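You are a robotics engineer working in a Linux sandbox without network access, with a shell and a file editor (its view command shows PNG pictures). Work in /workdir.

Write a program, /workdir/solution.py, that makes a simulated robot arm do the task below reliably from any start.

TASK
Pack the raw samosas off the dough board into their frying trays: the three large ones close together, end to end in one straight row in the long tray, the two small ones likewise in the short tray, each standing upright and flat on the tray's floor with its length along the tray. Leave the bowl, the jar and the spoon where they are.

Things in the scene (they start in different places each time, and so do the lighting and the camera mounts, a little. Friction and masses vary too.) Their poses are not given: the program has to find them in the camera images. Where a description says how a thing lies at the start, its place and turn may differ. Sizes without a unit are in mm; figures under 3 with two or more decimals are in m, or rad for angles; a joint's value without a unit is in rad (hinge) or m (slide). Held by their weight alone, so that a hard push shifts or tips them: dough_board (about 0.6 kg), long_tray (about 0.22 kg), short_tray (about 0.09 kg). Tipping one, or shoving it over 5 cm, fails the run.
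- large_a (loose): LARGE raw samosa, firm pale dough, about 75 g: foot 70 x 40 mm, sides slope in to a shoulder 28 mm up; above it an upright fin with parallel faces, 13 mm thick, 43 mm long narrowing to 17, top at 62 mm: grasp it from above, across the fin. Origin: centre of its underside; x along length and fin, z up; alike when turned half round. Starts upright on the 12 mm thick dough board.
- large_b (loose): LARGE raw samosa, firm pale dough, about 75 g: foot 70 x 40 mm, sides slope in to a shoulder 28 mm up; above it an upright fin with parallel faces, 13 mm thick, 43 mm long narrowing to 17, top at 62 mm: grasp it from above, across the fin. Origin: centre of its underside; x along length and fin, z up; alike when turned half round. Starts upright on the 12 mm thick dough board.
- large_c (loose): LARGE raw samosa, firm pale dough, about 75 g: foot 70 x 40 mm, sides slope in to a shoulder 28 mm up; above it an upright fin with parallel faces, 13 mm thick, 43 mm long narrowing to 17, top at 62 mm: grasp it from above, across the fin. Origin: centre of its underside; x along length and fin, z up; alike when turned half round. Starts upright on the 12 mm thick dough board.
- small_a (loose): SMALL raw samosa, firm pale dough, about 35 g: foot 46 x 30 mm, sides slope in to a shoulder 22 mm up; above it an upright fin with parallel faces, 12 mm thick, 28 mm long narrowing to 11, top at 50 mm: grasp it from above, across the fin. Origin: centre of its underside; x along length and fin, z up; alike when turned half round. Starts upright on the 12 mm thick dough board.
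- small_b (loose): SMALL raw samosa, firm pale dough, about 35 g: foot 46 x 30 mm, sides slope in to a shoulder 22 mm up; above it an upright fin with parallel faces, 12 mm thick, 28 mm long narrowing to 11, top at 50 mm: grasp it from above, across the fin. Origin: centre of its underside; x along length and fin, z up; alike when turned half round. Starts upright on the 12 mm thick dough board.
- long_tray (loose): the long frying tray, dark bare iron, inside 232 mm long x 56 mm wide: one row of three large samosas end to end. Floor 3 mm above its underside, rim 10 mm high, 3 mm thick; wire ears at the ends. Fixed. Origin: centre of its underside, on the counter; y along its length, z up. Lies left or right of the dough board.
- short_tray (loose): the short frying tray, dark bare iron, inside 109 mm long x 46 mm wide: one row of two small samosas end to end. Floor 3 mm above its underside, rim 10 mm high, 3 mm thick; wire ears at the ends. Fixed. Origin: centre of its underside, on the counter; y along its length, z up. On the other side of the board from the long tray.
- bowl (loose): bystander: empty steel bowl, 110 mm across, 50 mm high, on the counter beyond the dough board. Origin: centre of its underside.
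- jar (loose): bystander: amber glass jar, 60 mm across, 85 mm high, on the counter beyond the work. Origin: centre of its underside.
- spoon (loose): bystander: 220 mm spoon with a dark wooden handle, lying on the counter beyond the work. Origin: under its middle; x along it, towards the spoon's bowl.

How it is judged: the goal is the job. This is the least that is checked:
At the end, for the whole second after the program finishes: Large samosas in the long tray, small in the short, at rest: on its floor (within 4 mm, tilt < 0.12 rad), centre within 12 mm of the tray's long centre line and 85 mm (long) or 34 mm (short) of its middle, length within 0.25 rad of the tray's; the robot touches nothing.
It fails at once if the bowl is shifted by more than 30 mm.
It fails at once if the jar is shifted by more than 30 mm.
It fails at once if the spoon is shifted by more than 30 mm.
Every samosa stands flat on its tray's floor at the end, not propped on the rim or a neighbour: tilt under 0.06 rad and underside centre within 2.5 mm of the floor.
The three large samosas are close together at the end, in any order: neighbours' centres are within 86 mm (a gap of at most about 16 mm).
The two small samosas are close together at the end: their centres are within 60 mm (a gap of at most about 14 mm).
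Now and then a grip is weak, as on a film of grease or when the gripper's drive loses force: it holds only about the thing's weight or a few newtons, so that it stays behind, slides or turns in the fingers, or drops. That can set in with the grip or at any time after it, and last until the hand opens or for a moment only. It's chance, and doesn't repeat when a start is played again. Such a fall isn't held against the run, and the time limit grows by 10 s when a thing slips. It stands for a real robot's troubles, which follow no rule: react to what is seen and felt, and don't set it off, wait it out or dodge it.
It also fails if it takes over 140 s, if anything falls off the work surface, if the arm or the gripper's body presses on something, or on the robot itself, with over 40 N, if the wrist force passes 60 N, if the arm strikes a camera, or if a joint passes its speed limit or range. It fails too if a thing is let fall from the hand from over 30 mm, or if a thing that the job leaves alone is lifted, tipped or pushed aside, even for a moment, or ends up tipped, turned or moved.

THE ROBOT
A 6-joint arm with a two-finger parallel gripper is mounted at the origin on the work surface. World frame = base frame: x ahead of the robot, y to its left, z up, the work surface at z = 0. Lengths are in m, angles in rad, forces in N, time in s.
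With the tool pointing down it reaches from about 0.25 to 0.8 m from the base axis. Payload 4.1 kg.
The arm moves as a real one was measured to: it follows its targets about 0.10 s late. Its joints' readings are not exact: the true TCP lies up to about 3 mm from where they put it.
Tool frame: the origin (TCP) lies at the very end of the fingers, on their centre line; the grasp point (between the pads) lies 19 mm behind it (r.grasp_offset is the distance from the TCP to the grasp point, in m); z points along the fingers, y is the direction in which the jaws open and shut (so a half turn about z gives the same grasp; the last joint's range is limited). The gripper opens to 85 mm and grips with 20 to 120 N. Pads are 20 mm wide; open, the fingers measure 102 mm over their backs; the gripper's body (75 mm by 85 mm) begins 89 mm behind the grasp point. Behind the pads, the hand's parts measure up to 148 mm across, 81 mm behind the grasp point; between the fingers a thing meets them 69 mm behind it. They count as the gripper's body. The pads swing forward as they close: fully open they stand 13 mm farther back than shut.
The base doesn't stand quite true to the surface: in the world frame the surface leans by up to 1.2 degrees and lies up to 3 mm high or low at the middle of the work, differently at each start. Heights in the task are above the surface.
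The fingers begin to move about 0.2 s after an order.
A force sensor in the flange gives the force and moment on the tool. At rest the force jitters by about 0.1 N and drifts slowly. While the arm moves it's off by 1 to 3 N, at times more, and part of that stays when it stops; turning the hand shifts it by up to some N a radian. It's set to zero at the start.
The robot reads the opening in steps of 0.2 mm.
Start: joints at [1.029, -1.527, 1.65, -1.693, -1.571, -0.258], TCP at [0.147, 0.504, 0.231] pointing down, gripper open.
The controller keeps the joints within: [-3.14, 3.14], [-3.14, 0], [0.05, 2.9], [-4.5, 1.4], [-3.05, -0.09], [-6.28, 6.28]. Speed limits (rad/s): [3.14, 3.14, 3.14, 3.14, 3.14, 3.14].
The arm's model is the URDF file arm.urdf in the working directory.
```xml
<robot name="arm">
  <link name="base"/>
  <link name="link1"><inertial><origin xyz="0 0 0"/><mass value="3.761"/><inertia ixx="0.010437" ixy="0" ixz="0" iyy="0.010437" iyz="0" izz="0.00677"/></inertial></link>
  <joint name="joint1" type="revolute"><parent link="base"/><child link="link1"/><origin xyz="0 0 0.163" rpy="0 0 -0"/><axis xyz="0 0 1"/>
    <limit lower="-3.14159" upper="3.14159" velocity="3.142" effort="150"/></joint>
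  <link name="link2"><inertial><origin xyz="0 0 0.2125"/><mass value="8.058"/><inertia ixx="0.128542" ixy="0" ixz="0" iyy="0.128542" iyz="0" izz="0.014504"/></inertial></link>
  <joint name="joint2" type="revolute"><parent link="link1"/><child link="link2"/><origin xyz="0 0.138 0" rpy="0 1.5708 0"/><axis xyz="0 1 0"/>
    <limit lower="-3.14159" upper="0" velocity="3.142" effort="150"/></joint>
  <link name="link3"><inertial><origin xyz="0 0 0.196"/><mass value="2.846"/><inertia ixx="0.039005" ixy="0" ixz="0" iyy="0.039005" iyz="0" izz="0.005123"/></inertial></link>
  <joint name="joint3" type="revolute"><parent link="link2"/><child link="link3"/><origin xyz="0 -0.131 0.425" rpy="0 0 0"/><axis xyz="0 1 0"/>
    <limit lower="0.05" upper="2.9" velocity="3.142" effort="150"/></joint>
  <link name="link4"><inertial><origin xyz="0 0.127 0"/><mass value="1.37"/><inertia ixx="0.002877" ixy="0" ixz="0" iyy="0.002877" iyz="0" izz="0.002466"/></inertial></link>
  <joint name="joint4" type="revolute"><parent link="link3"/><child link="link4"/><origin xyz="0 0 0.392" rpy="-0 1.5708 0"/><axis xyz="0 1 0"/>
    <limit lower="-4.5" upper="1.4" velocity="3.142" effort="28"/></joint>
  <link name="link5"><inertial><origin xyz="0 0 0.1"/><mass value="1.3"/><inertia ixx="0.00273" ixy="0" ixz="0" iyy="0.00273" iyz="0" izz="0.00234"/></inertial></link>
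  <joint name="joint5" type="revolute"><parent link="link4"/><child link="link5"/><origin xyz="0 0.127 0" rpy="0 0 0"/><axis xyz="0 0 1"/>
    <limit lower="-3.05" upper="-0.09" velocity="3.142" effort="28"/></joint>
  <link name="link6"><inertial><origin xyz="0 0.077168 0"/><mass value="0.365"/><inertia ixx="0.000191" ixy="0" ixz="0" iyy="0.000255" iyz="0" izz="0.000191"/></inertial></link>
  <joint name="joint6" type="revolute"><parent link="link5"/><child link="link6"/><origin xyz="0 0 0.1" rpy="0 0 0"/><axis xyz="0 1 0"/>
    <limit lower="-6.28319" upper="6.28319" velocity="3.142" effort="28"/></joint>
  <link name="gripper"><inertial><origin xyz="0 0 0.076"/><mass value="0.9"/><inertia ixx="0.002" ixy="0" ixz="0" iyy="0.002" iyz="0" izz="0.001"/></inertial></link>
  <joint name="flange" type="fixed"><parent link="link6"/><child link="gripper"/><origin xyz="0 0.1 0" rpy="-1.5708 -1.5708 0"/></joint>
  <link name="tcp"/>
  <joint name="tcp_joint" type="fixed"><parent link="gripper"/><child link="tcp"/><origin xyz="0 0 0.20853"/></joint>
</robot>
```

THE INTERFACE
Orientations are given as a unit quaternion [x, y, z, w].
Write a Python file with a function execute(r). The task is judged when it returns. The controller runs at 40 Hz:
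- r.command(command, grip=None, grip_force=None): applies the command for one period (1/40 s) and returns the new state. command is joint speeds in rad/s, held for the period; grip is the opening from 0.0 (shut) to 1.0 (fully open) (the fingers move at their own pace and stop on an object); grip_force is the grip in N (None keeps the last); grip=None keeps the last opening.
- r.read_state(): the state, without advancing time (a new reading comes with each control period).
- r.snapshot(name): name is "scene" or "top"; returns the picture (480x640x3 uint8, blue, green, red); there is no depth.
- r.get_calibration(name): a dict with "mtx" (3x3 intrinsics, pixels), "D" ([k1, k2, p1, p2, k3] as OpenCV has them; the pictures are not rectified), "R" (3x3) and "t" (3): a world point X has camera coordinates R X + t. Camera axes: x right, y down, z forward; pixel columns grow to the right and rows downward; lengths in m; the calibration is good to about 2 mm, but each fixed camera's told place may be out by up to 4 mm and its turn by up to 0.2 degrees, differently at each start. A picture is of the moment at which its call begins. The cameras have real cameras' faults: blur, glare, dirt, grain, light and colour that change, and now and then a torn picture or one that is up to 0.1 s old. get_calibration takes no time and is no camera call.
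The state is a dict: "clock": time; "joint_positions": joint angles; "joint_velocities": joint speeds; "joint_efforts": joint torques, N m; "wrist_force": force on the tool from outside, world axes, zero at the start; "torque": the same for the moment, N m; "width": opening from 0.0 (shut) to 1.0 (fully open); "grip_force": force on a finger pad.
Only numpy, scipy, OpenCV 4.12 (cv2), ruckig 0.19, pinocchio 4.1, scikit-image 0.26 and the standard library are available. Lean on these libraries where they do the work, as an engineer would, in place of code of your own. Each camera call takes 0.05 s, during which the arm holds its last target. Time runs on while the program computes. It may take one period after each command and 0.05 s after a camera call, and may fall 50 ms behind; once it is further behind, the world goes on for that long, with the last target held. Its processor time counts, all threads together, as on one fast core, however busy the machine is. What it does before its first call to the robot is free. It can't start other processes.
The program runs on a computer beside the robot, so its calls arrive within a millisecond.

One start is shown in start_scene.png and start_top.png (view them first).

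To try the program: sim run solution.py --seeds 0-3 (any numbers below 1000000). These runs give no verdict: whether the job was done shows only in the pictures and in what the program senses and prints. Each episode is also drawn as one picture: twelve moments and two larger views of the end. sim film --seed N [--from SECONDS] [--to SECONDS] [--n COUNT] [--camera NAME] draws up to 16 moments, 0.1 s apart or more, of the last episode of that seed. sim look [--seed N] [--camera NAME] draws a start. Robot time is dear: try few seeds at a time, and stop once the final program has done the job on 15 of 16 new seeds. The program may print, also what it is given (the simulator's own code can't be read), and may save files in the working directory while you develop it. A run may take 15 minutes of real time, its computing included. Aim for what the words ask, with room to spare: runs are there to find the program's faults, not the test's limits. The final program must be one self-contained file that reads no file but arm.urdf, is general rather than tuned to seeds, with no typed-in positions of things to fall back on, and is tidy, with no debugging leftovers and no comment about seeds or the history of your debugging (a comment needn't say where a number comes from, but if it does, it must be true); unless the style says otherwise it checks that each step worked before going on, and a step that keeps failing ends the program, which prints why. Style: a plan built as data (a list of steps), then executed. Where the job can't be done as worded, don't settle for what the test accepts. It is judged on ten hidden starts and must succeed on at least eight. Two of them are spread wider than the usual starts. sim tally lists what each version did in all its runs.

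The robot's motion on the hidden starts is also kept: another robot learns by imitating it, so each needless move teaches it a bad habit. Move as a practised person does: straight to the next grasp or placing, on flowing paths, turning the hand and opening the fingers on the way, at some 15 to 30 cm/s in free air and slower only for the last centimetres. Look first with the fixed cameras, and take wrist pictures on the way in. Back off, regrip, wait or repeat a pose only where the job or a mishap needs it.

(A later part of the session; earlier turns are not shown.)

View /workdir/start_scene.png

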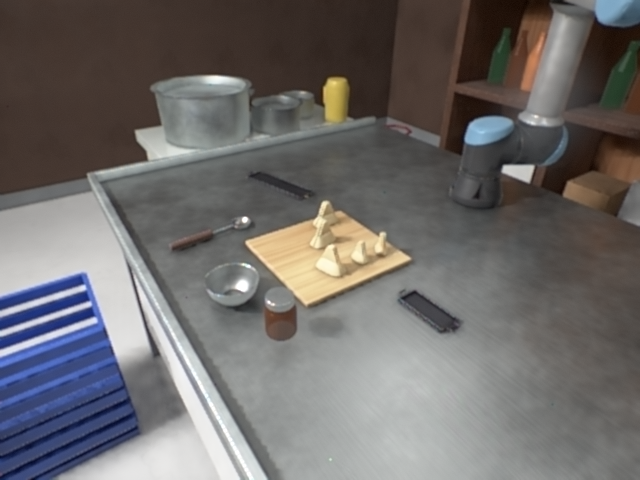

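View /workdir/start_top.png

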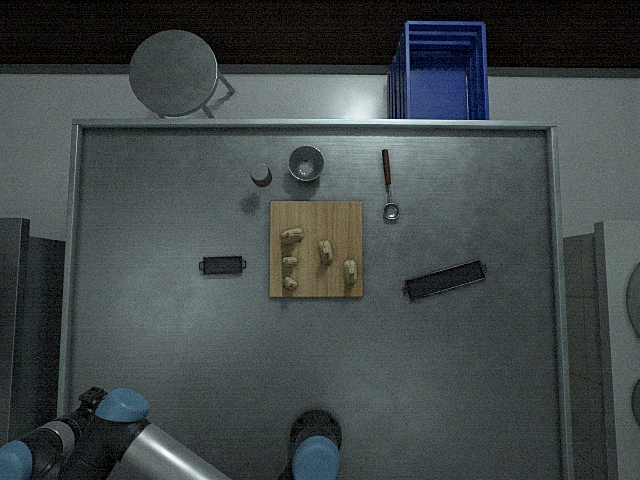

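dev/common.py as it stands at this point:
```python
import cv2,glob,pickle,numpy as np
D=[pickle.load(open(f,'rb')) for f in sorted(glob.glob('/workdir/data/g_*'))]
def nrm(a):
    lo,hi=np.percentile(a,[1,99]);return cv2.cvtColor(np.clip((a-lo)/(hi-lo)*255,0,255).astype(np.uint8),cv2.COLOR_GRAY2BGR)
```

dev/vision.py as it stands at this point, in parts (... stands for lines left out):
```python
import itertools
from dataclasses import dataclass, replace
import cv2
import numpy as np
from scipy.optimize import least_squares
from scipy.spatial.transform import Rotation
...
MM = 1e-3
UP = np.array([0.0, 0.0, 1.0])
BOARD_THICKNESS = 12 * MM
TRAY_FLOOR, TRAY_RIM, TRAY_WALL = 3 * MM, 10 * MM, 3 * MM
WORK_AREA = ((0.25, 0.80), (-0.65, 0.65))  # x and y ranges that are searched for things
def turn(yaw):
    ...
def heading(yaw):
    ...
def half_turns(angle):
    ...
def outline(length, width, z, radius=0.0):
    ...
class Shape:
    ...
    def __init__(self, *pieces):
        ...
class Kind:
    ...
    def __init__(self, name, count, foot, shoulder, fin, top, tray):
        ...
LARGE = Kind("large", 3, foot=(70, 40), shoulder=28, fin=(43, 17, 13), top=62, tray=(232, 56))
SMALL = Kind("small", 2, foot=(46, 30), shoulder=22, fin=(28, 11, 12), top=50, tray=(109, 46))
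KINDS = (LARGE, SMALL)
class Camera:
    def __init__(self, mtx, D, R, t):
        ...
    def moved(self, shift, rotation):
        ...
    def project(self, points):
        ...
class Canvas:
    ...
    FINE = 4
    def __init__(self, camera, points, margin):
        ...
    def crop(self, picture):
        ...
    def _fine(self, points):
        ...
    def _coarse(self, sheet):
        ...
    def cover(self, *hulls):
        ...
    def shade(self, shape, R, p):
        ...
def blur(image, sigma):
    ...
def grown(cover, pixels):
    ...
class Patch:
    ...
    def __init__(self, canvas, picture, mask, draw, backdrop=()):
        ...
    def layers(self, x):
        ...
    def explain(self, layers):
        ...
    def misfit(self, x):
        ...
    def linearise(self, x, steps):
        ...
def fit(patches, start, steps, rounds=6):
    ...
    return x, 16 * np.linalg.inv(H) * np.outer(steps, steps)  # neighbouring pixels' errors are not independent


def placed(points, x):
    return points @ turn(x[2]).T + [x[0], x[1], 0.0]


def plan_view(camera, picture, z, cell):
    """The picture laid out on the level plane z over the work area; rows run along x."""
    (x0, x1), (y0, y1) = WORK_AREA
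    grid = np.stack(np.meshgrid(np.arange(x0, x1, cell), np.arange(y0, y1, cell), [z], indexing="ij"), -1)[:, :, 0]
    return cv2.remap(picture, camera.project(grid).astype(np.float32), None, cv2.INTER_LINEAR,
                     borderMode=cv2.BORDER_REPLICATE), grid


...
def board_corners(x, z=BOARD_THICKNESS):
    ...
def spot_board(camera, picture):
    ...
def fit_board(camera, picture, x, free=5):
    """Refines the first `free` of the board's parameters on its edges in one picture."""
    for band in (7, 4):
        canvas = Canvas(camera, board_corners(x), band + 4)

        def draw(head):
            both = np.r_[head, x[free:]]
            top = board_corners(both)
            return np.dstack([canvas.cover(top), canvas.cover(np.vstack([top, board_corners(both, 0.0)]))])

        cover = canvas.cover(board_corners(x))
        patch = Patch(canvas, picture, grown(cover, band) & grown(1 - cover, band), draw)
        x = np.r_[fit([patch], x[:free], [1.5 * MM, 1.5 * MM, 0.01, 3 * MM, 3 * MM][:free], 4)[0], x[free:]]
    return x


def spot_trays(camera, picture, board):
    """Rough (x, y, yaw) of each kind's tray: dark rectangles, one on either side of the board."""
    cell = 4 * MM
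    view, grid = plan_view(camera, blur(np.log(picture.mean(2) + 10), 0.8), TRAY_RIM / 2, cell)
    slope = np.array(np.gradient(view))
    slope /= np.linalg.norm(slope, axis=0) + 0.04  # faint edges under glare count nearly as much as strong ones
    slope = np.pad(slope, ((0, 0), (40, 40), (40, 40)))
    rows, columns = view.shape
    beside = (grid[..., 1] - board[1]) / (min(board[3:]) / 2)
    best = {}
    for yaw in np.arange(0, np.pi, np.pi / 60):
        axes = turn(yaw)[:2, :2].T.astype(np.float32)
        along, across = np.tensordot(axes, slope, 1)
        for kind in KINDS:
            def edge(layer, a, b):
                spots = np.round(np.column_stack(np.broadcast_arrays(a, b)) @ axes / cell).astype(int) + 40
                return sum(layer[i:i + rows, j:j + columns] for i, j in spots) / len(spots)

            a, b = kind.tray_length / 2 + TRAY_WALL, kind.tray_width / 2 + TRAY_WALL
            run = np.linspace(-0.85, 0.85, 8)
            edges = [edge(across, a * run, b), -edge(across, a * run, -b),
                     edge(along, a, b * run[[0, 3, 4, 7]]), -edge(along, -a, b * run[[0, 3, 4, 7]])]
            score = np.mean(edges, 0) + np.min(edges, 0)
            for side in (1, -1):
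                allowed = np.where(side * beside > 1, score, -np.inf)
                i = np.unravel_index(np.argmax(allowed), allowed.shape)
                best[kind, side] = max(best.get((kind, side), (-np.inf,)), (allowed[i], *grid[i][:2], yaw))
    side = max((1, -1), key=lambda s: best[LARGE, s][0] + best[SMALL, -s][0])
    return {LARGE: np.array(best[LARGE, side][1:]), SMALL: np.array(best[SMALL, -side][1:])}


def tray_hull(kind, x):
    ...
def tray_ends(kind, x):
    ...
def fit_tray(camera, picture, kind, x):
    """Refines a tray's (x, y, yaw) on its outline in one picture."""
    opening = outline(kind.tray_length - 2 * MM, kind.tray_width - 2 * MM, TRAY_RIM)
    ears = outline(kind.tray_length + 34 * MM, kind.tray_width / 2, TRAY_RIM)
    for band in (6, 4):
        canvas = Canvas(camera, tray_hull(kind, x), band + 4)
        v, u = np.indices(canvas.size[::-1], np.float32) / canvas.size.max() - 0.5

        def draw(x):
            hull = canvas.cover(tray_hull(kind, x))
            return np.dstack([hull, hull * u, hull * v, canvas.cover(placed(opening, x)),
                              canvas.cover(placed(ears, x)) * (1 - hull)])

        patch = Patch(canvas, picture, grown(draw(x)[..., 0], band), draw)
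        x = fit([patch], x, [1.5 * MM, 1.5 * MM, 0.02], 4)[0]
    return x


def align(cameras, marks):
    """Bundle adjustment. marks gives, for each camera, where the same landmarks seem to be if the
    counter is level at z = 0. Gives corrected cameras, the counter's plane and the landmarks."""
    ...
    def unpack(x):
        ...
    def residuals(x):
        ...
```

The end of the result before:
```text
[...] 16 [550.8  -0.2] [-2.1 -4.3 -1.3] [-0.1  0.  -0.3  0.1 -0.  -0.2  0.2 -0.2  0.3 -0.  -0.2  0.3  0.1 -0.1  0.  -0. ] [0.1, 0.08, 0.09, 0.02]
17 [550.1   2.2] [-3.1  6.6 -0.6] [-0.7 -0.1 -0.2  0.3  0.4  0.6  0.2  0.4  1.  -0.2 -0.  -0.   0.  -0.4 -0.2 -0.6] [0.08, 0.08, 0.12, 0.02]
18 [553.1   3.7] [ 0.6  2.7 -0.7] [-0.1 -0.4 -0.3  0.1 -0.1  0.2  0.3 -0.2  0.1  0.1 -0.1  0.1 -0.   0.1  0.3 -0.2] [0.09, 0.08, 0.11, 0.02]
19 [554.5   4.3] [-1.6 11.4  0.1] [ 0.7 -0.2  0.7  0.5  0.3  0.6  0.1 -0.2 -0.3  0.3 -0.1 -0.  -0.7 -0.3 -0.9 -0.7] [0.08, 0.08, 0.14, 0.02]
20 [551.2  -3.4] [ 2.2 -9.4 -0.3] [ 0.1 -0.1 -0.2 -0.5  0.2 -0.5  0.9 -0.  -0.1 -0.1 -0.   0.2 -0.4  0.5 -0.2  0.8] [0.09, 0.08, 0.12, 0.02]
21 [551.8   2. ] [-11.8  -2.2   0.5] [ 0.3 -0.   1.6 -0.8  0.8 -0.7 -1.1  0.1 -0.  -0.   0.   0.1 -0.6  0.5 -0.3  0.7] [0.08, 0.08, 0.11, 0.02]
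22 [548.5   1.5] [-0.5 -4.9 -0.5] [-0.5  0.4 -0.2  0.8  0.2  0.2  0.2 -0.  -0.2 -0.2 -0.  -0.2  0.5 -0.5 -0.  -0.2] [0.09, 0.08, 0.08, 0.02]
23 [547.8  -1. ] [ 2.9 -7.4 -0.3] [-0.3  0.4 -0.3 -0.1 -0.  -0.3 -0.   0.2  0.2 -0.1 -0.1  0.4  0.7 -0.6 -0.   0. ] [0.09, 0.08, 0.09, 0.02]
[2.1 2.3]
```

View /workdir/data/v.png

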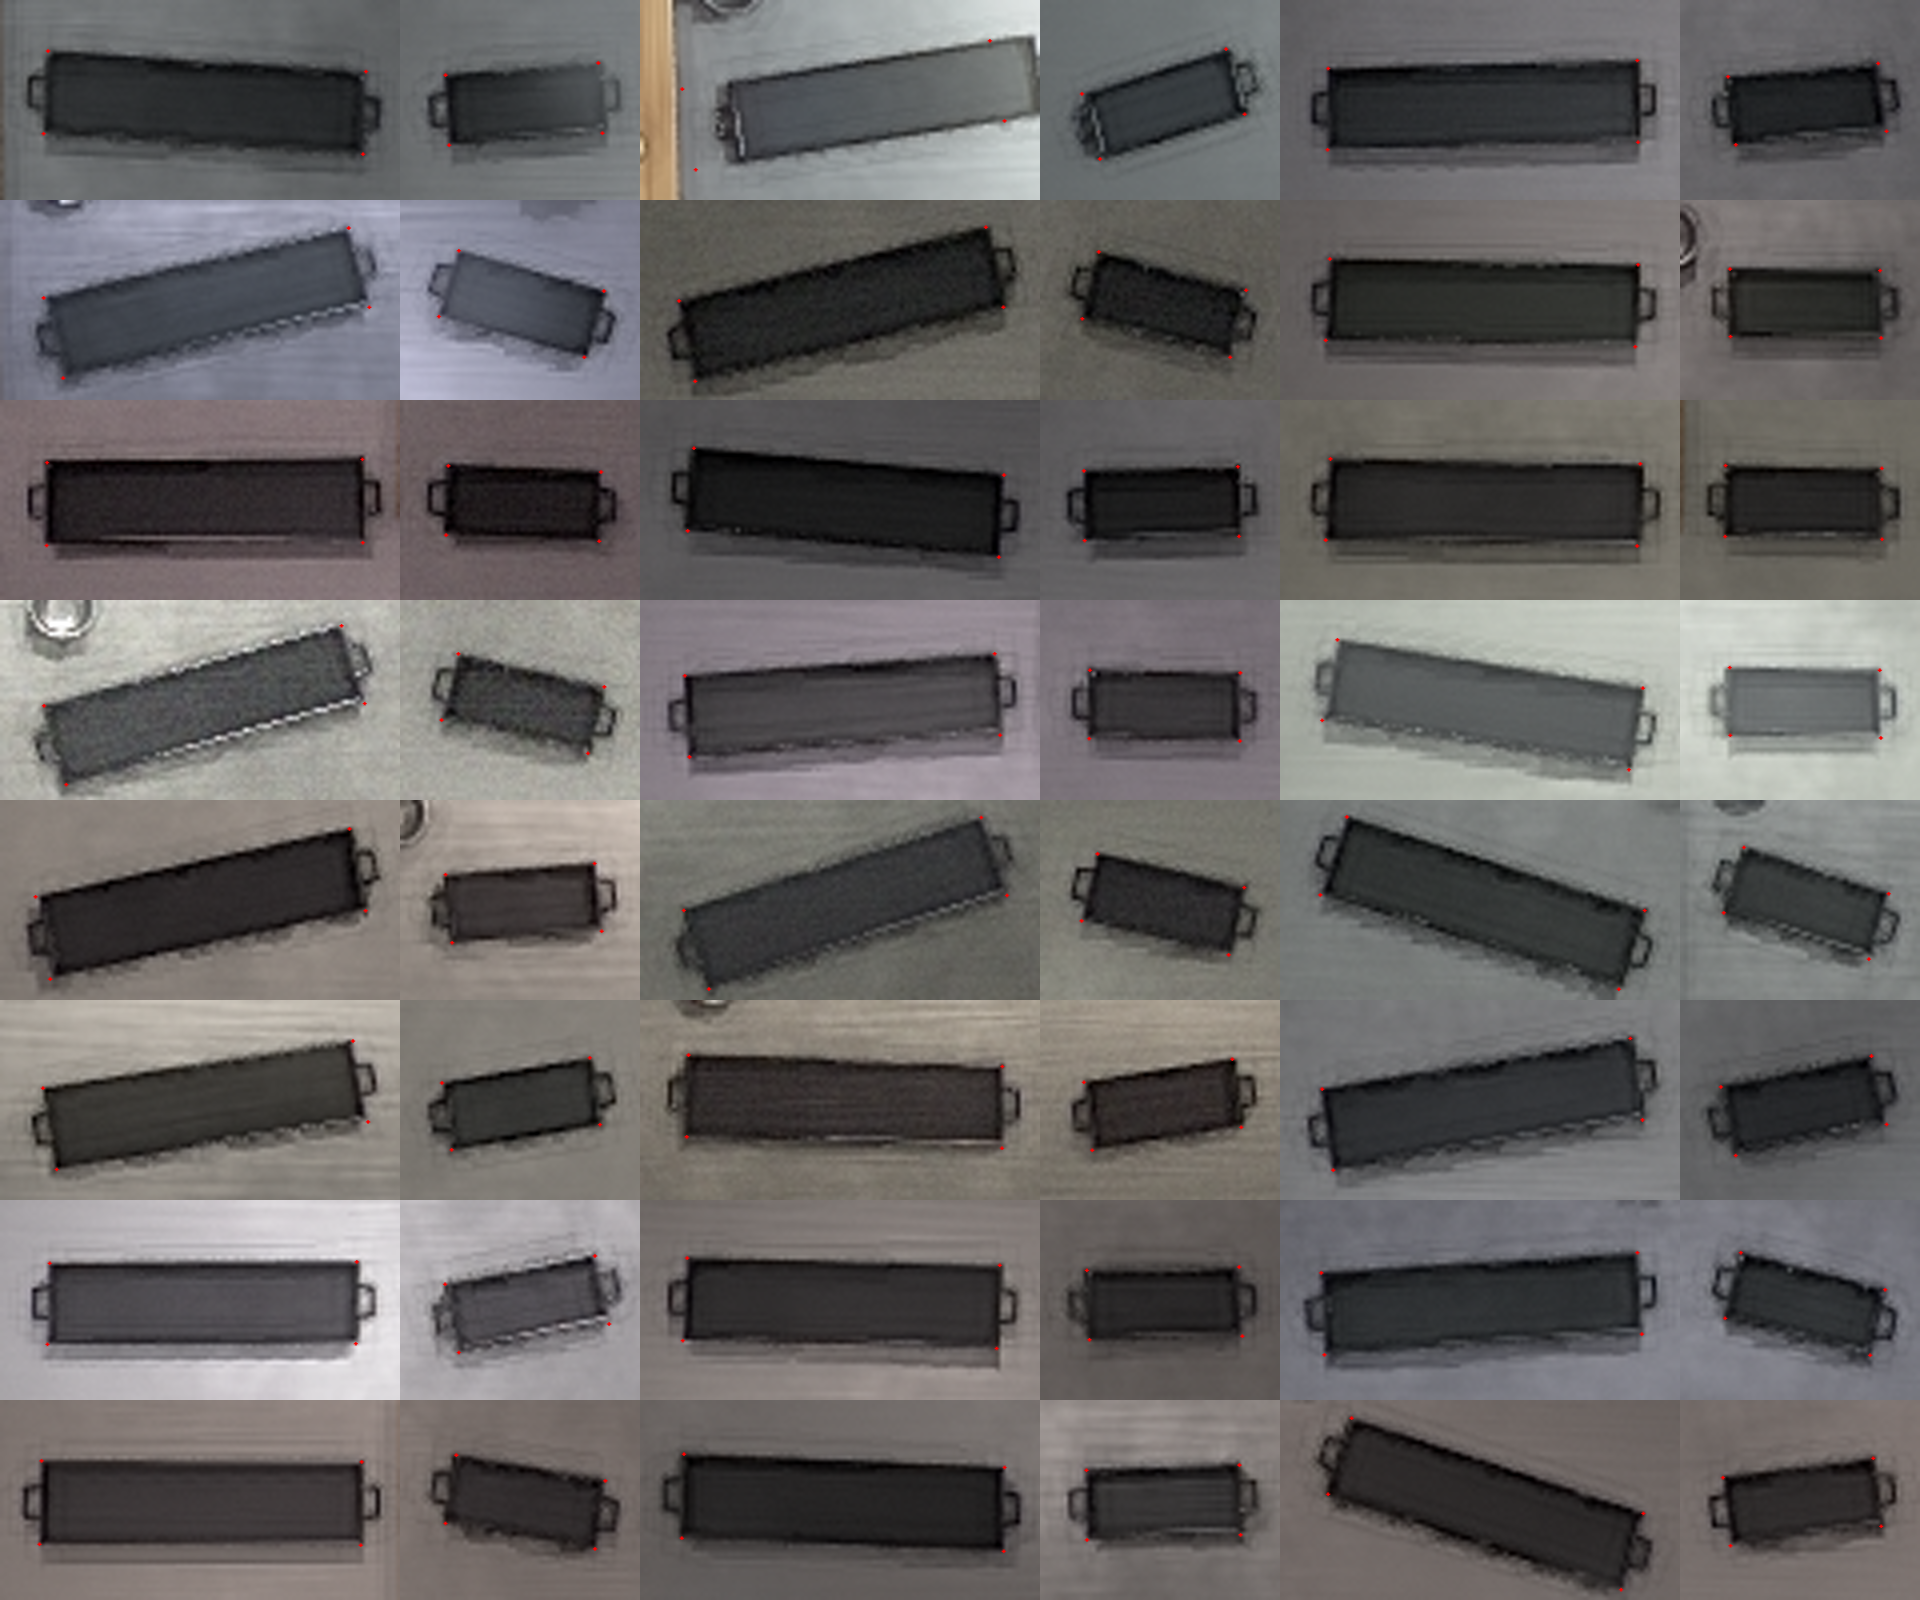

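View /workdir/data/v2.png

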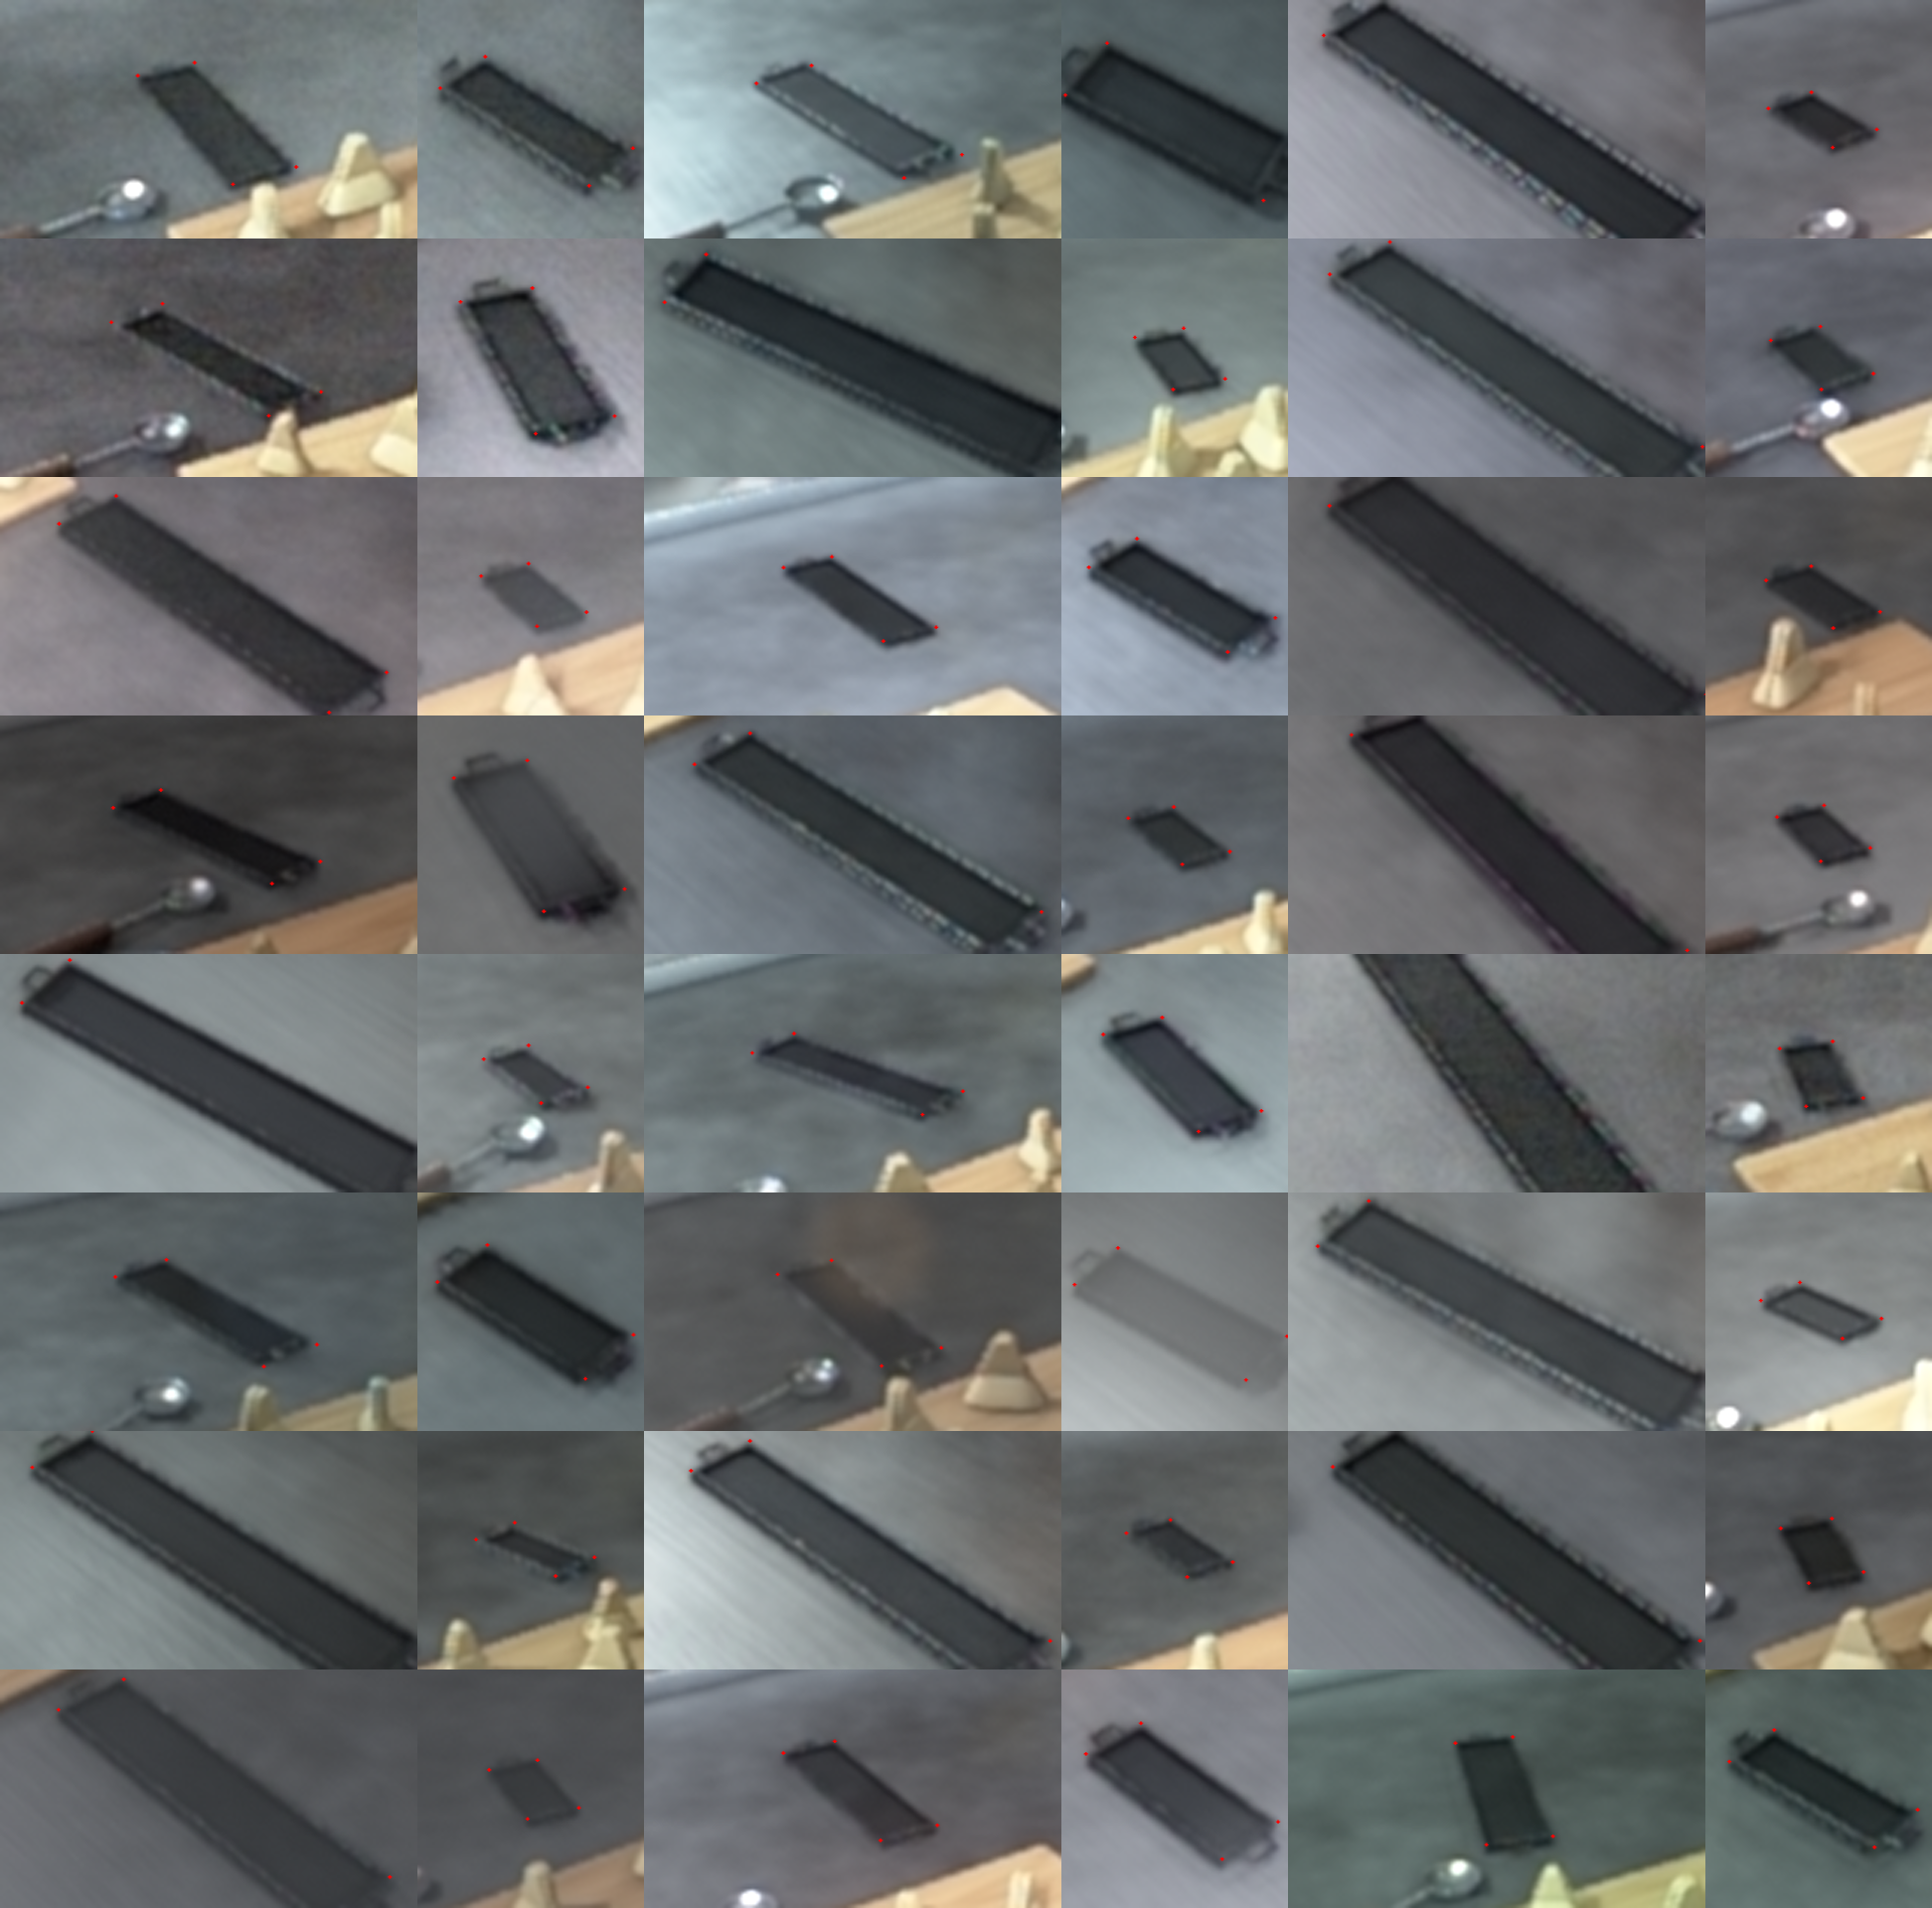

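```bash
cd /workdir/dev; python - <<'E'
s=open('vision.py').read()
s=s.replace('''    slope = np.array(np.gradient(view))
    slope /= np.linalg.norm(slope, axis=0) + 0.04  # faint edges under glare count nearly as much as strong ones
''','''    slope = np.array(np.gradient(blur(view, 0.8)))
    slope /= np.linalg.norm(slope, axis=0) + 0.03  # faint edges under glare count nearly as much as strong ones
    slope[:, within(grid, board, board[3:] + 16 * MM)] = 0
''')
s=s.replace('np.mean(edges, 0) + np.min(edges, 0)','np.mean(edges, 0) + 0.3 * np.min(edges, 0)')
s=s.replace('''def plan_view(''','''def local(points, x):
    """The points' (along, across) in the frame of something at (x, y, yaw)."""
    return (points[..., :2] - x[:2]) @ turn(x[2])[:2, :2]


def within(points, x, size):
    return (np.abs(local(points, x)) < np.asarray(size) / 2).all(-1)


def plan_view(''')
a=s.index('    opening = outline(kind.tray_length - 2');b=s.index('def align')
s=s[:a]+'''    opening = outline(kind.tray_length - 2 * MM, kind.tray_width - 2 * MM, TRAY_RIM)
    ears = outline(kind.tray_length + 34 * MM, kind.tray_width / 2, TRAY_RIM)
    shadows = [tray_hull(kind, np.zeros(3))[:4] + turn(k * np.pi / 2)[0] * 10 * MM for k in range(4)]
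    for band in (6, 4):
        canvas = Canvas(camera, tray_hull(kind, x), band + 4)
        v, u = np.indices(canvas.size[::-1], np.float32) / canvas.size.max() - 0.5
        beside = [canvas.cover(placed(points, x)) for points in [ears] + shadows]

        def draw(x):
            hull = canvas.cover(tray_hull(kind, x))
            return np.dstack([hull, hull * u, hull * v, canvas.cover(placed(opening, x))]
                             + [layer * (1 - hull) for layer in beside])

        patch = Patch(canvas, picture, grown(draw(x)[..., 0], band), draw)
        x = fit([patch], x, [1.5 * MM, 1.5 * MM, 0.02], 4)[0]
    return x


'''+s[b:]
a=s.index('    for band in (7, 4)');b=s.index('def spot_trays')
s=s[:a]+'''    for band in (7, 4):
        canvas = Canvas(camera, board_corners(x), band + 4)
        v, u = np.indices(canvas.size[::-1], np.float32) / canvas.size.max() - 0.5

        def draw(head):
            both = np.r_[head, x[free:]]
            top, bottom = board_corners(both), board_corners(both, 0.0)
            face = canvas.cover(top)
            seen = [i for i in range(4) if np.cross(top[i] - top[i - 1], UP) @ (camera.centre - top[i]) > 0]
            return np.dstack([face, face * u, face * v]
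                             + [canvas.cover(np.vstack([top[[i - 1, i]], bottom[[i - 1, i]]])) for i in seen])

        cover = canvas.cover(board_corners(x))
        patch = Patch(canvas, picture, grown(cover, band) & grown(1 - cover, band), draw)
        x = np.r_[fit([patch], x[:free], [1.5 * MM, 1.5 * MM, 0.01, 3 * MM, 3 * MM][:free], 5)[0], x[free:]]
    return x


'''+s[b:]
open('vision.py','w').write(s)
E
OMP_NUM_THREADS=1 python t1.py
```

View /workdir/data/v.png

```text
0 [547.6  -1.4] [-5.9  5.   1.3] [ 0.1 -0.4  0.6 -0.2  0.3  0.  -0.4 -0.2 -0.9  0.4 -0.2  0.   0.2  0.1 -0.1  0.3] [0.23, 0.09, 0.13, 0.03]
1 [550.2   5.5] [-3.9  0.5 -0.8] [-0.5 -0.3 -0.4 -0.2  0.1 -0.2  0.1 -0.2  0.1  0.4  0.2  0.3  0.4 -0.  -0.   0.2] [0.21, 0.08, 0.17, 0.02]
2 [554.3   0.8] [5.  2.  0.1] [ 1.   0.3  0.3  0.5  0.1  0.4  0.7  0.3 -0.5 -0.3 -0.2 -0.2 -0.2 -1.3 -1.3 -1.1] [0.17, 0.08, 0.21, 0.02]
3 [550.3   0.3] [-0.6  9.2 -0.1] [-0.5 -0.4  0.3 -0.1 -0.3 -0.8 -1.9 -1.4  0.5  1.7  0.6  1.8  0.1  0.4  0.1  0.3] [0.18, 0.08, 0.17, 0.02]
4 [554.7   3.1] [-3.4 11.3 -1.1] [-0.1 -0.1  0.3  0.9  0.3  1.  -0.1 -0.2  1.5 -0.9 -0.2  0.4 -0.4 -0.1 -1.2 -0.5] [0.17, 0.08, 0.21, 0.02]
5 [547.2   0.8] [-4.6 -1.9  0.2] [-2.4 -0.1 -0.1  0.4  1.1 -0.6 -0.1 -1.2 -0.4 -0.1  0.1  0.   0.4  0.3  0.   0.7] [0.16, 0.08, 0.14, 0.02]
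6 [548.9  -2.5] [-7.5 -0.1 -0.7] [-0.7 -0.3 -0.  -0.3 -0.  -0.1 -0.8 -0.1  0.5  0.1  0.1  0.1  0.2  0.3  0.4  0.2] [0.21, 0.08, 0.16, 0.02]
7 [552.8  -0.7] [ 3.1 -2.9  0.1] [ 0.3  0.4  0.1  0.1  0.  -0.1  0.1  0.3 -0.2 -0.1 -0.   0.  -0.1 -0.4 -0.2 -0.1] [0.14, 0.08, 0.12, 0.01]
8 [549.2   0.2] [ 7.7 -0.9  0.3] [ 0.3  0.2  0.1  0.5 -0.5  0.5 -0.3  0.2  0.1 -0.4 -0.1 -0.   0.2 -0.4  0.1 -0.4] [0.13, 0.08, 0.2, 0.02]
9 [553.   3.] [ 3.1  2.3 -0.3] [ 0.3 -0.4 -0.3 -0.4 -0.7  0.1 -0.3  0.1  0.4 -0.  -0.1  0.   0.   0.2  0.2  0.1] [0.2, 0.08, 0.15, 0.03]
10 [549.7   2.2] [-4.6  5.1 -0.3] [-0.1  0.   0.5  0.1  0.   0.1 -1.1 -0.1  0.1 -0.  -0.1  0.  -0.   0.   0.2 -0.2] [0.16, 0.08, 0.17, 0.01]
11 [547.5  -0.5] [-3.5 -6.5 -1.5] [-0.6 -0.1 -0.2 -0.4  0.2 -0.3 -0.1 -0.   0.1  0.1  0.1  0.   0.1  0.2  0.1  0.4] [0.19, 0.08, 0.15, 0.02]
12 [551.9   2.1] [10.3 -7.3  0. ] [-0.2 -0.7 -2.2 -0.3 -0.7  0.   2.2 -0.1  0.1 -0.  -0.   0.2  0.4  0.2  0.1  0.6] [0.15, 0.08, 0.2, 0.02]
13 [549.2  -0.1] [-9.9  3.8 -0. ] [-0.7 -0.1  0.5 -0.2 -0.  -0.1 -2.1 -0.1  0.1  0.3 -0.2 -0.   0.3  0.1  0.2  0.1] [0.18, 0.08, 0.15, 0.02]
14 [551.6   3.5] [ 4.4 -1.5 -0.9] [ 1.5 -0.3 -0.1 -0.6 -1.  -0.  -0.   0.2  0.1  0.2 -0.   0.1  0.2  0.1 -0.1  0.1] [0.2, 0.08, 0.19, 0.03]
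15 [550.2   4.1] [-2.6 14.1 -0.8] [-0.2 -0.9  0.5  0.5  0.7  0.2 -0.1 -1.8 -0.3  0.  -1.3 -1.3  0.8  0.1 -0.2  0.4] [0.2, 0.08, 0.15, 0.02]
16 [550.3   0.3] [-1.6 -5.  -1.3] [-0.1  0.  -0.3 -0.  -0.2 -0.3  0.  -0.3  0.5  0.1  0.   0.6  0.2 -0.2 -0.1  0.1] [0.22, 0.08, 0.14, 0.02]
17 [549.    1.8] [-0.9  5.9 -0.9] [-0.2 -0.3 -0.7 -0.1 -0.5  0.6 -0.1  0.6  1.6 -0.1  0.1  0.1  0.7 -0.2  0.3 -0.3] [0.18, 0.08, 0.22, 0.03]
18 [553.6   5. ] [ 3.   1.4 -0.5] [ 0.  -0.7 -0.9 -0.1 -0.5  0.2  0.6 -0.2 -0.1 -0.1 -0.1  0.3  0.5  0.1  0.5  0.2] [0.19, 0.08, 0.19, 0.02]
19 [553.8   5.1] [1.1 8.7 0.3] [ 0.5 -0.4  0.1  0.3 -0.1  0.4  0.3 -0.2 -0.3  0.1 -0.2  0.1 -0.1 -0.  -0.1 -0.3] [0.17, 0.08, 0.2, 0.01]
20 [551.2  -4.5] [  3.2 -10.6   0.5] [ 0.8  0.4  0.1 -0.3  0.4 -0.2  1.4  0.7 -0.5 -0.4 -0.1 -0.1 -0.8 -0.1 -0.7  0.3] [0.2, 0.08, 0.2, 0.02]
21 [550.    2.1] [-5.6 -6.   0.8] [-0.5  0.4  0.3 -0.7 -0.2 -0.8 -1.9  0.3  0.1 -0.2  0.3 -0.1  0.1  0.2  0.3  0.5] [0.16, 0.08, 0.15, 0.02]
22 [548.1   1.7] [ 0.3 -5.7 -0.4] [-0.4  0.4 -0.3  0.7  0.   0.2  0.  -0.1  0.  -0.2  0.1 -0.1  0.6 -0.6  0.  -0.2] [0.15, 0.08, 0.14, 0.02]
23 [549.2  -2.3] [ 6.4 -6.2  0.5] [ 0.3  0.7  0.   0.1  0.  -0.2  0.3  0.4 -0.  -0.3 -0.6  0.2 -0.1 -0.5 -0.2 -0.2] [0.15, 0.09, 0.14, 0.02]
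[2.2 2.5]
```

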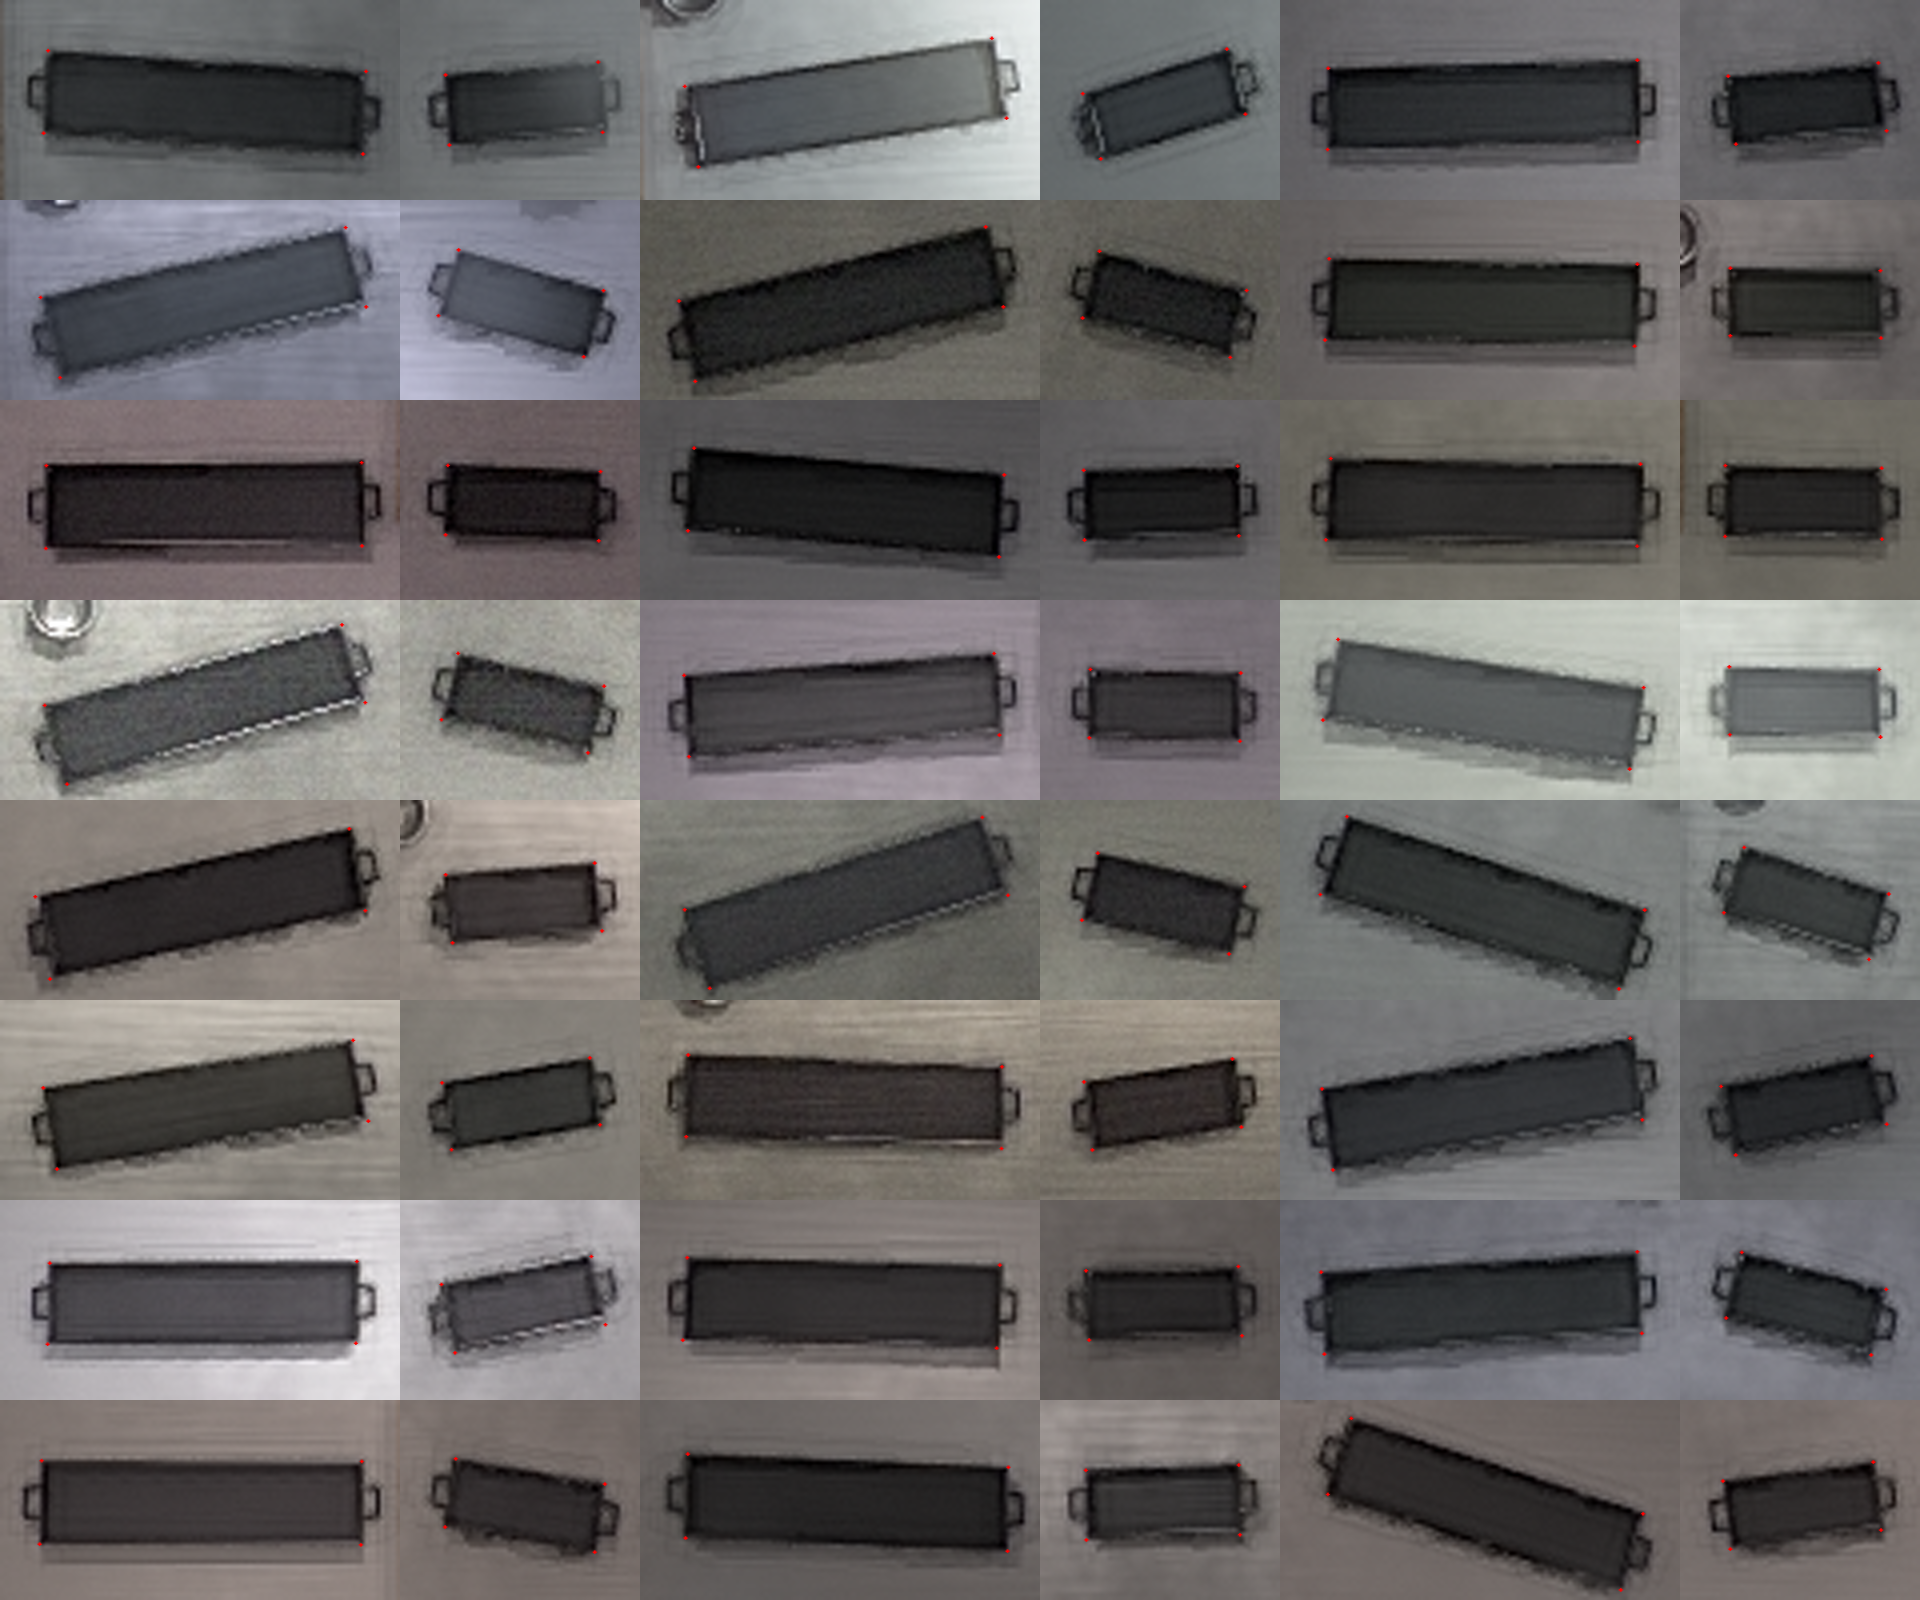

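```bash
cd /workdir/dev; cat > t2.py <<'E'
from common import *
from vision import *
acc={k:[] for k in KINDS}
for i,d in enumerate(D):
    C=Camera(**d['cal']['top']);P=np.mean(d['top'],0).astype(np.float32)
    b=spot_board(C,P);tr=spot_trays(C,P,b)
    for k in KINDS:
        x=fit_tray(C,P,k,tr[k])
        g=np.stack(np.meshgrid(np.arange(-150,150,.2)*MM,np.arange(-50,50,.2)*MM,[.009]),-1)[:,:,0]
        v=cv2.remap(P.mean(2),C.project(placed(g,x)).astype(np.float32),None,cv2.INTER_CUBIC)
        lo,hi=np.median(v[200:300,600:900]),np.median(v[:40]);v=(v-lo)/(hi-lo)
        acc[k].append(v)
ims=[]
for k in KINDS:
    m=np.mean(acc[k],0);im=nrm(m)
    for X in range(0,1500,50):im[:10,X]=(0,0,255)
    for Y in range(0,500,50):im[Y,:10]=(0,0,255)
    a,b=int(k.tray_length*2500+15),int(k.tray_width*2500+15)
    cv2.rectangle(im,(750-a,250-b),(750+a,250+b),(0,255,0),1);ims.append(im)
cv2.imwrite('../data/v.png',np.vstack(ims))
E
python t2.py
```

View /workdir/data/v.png

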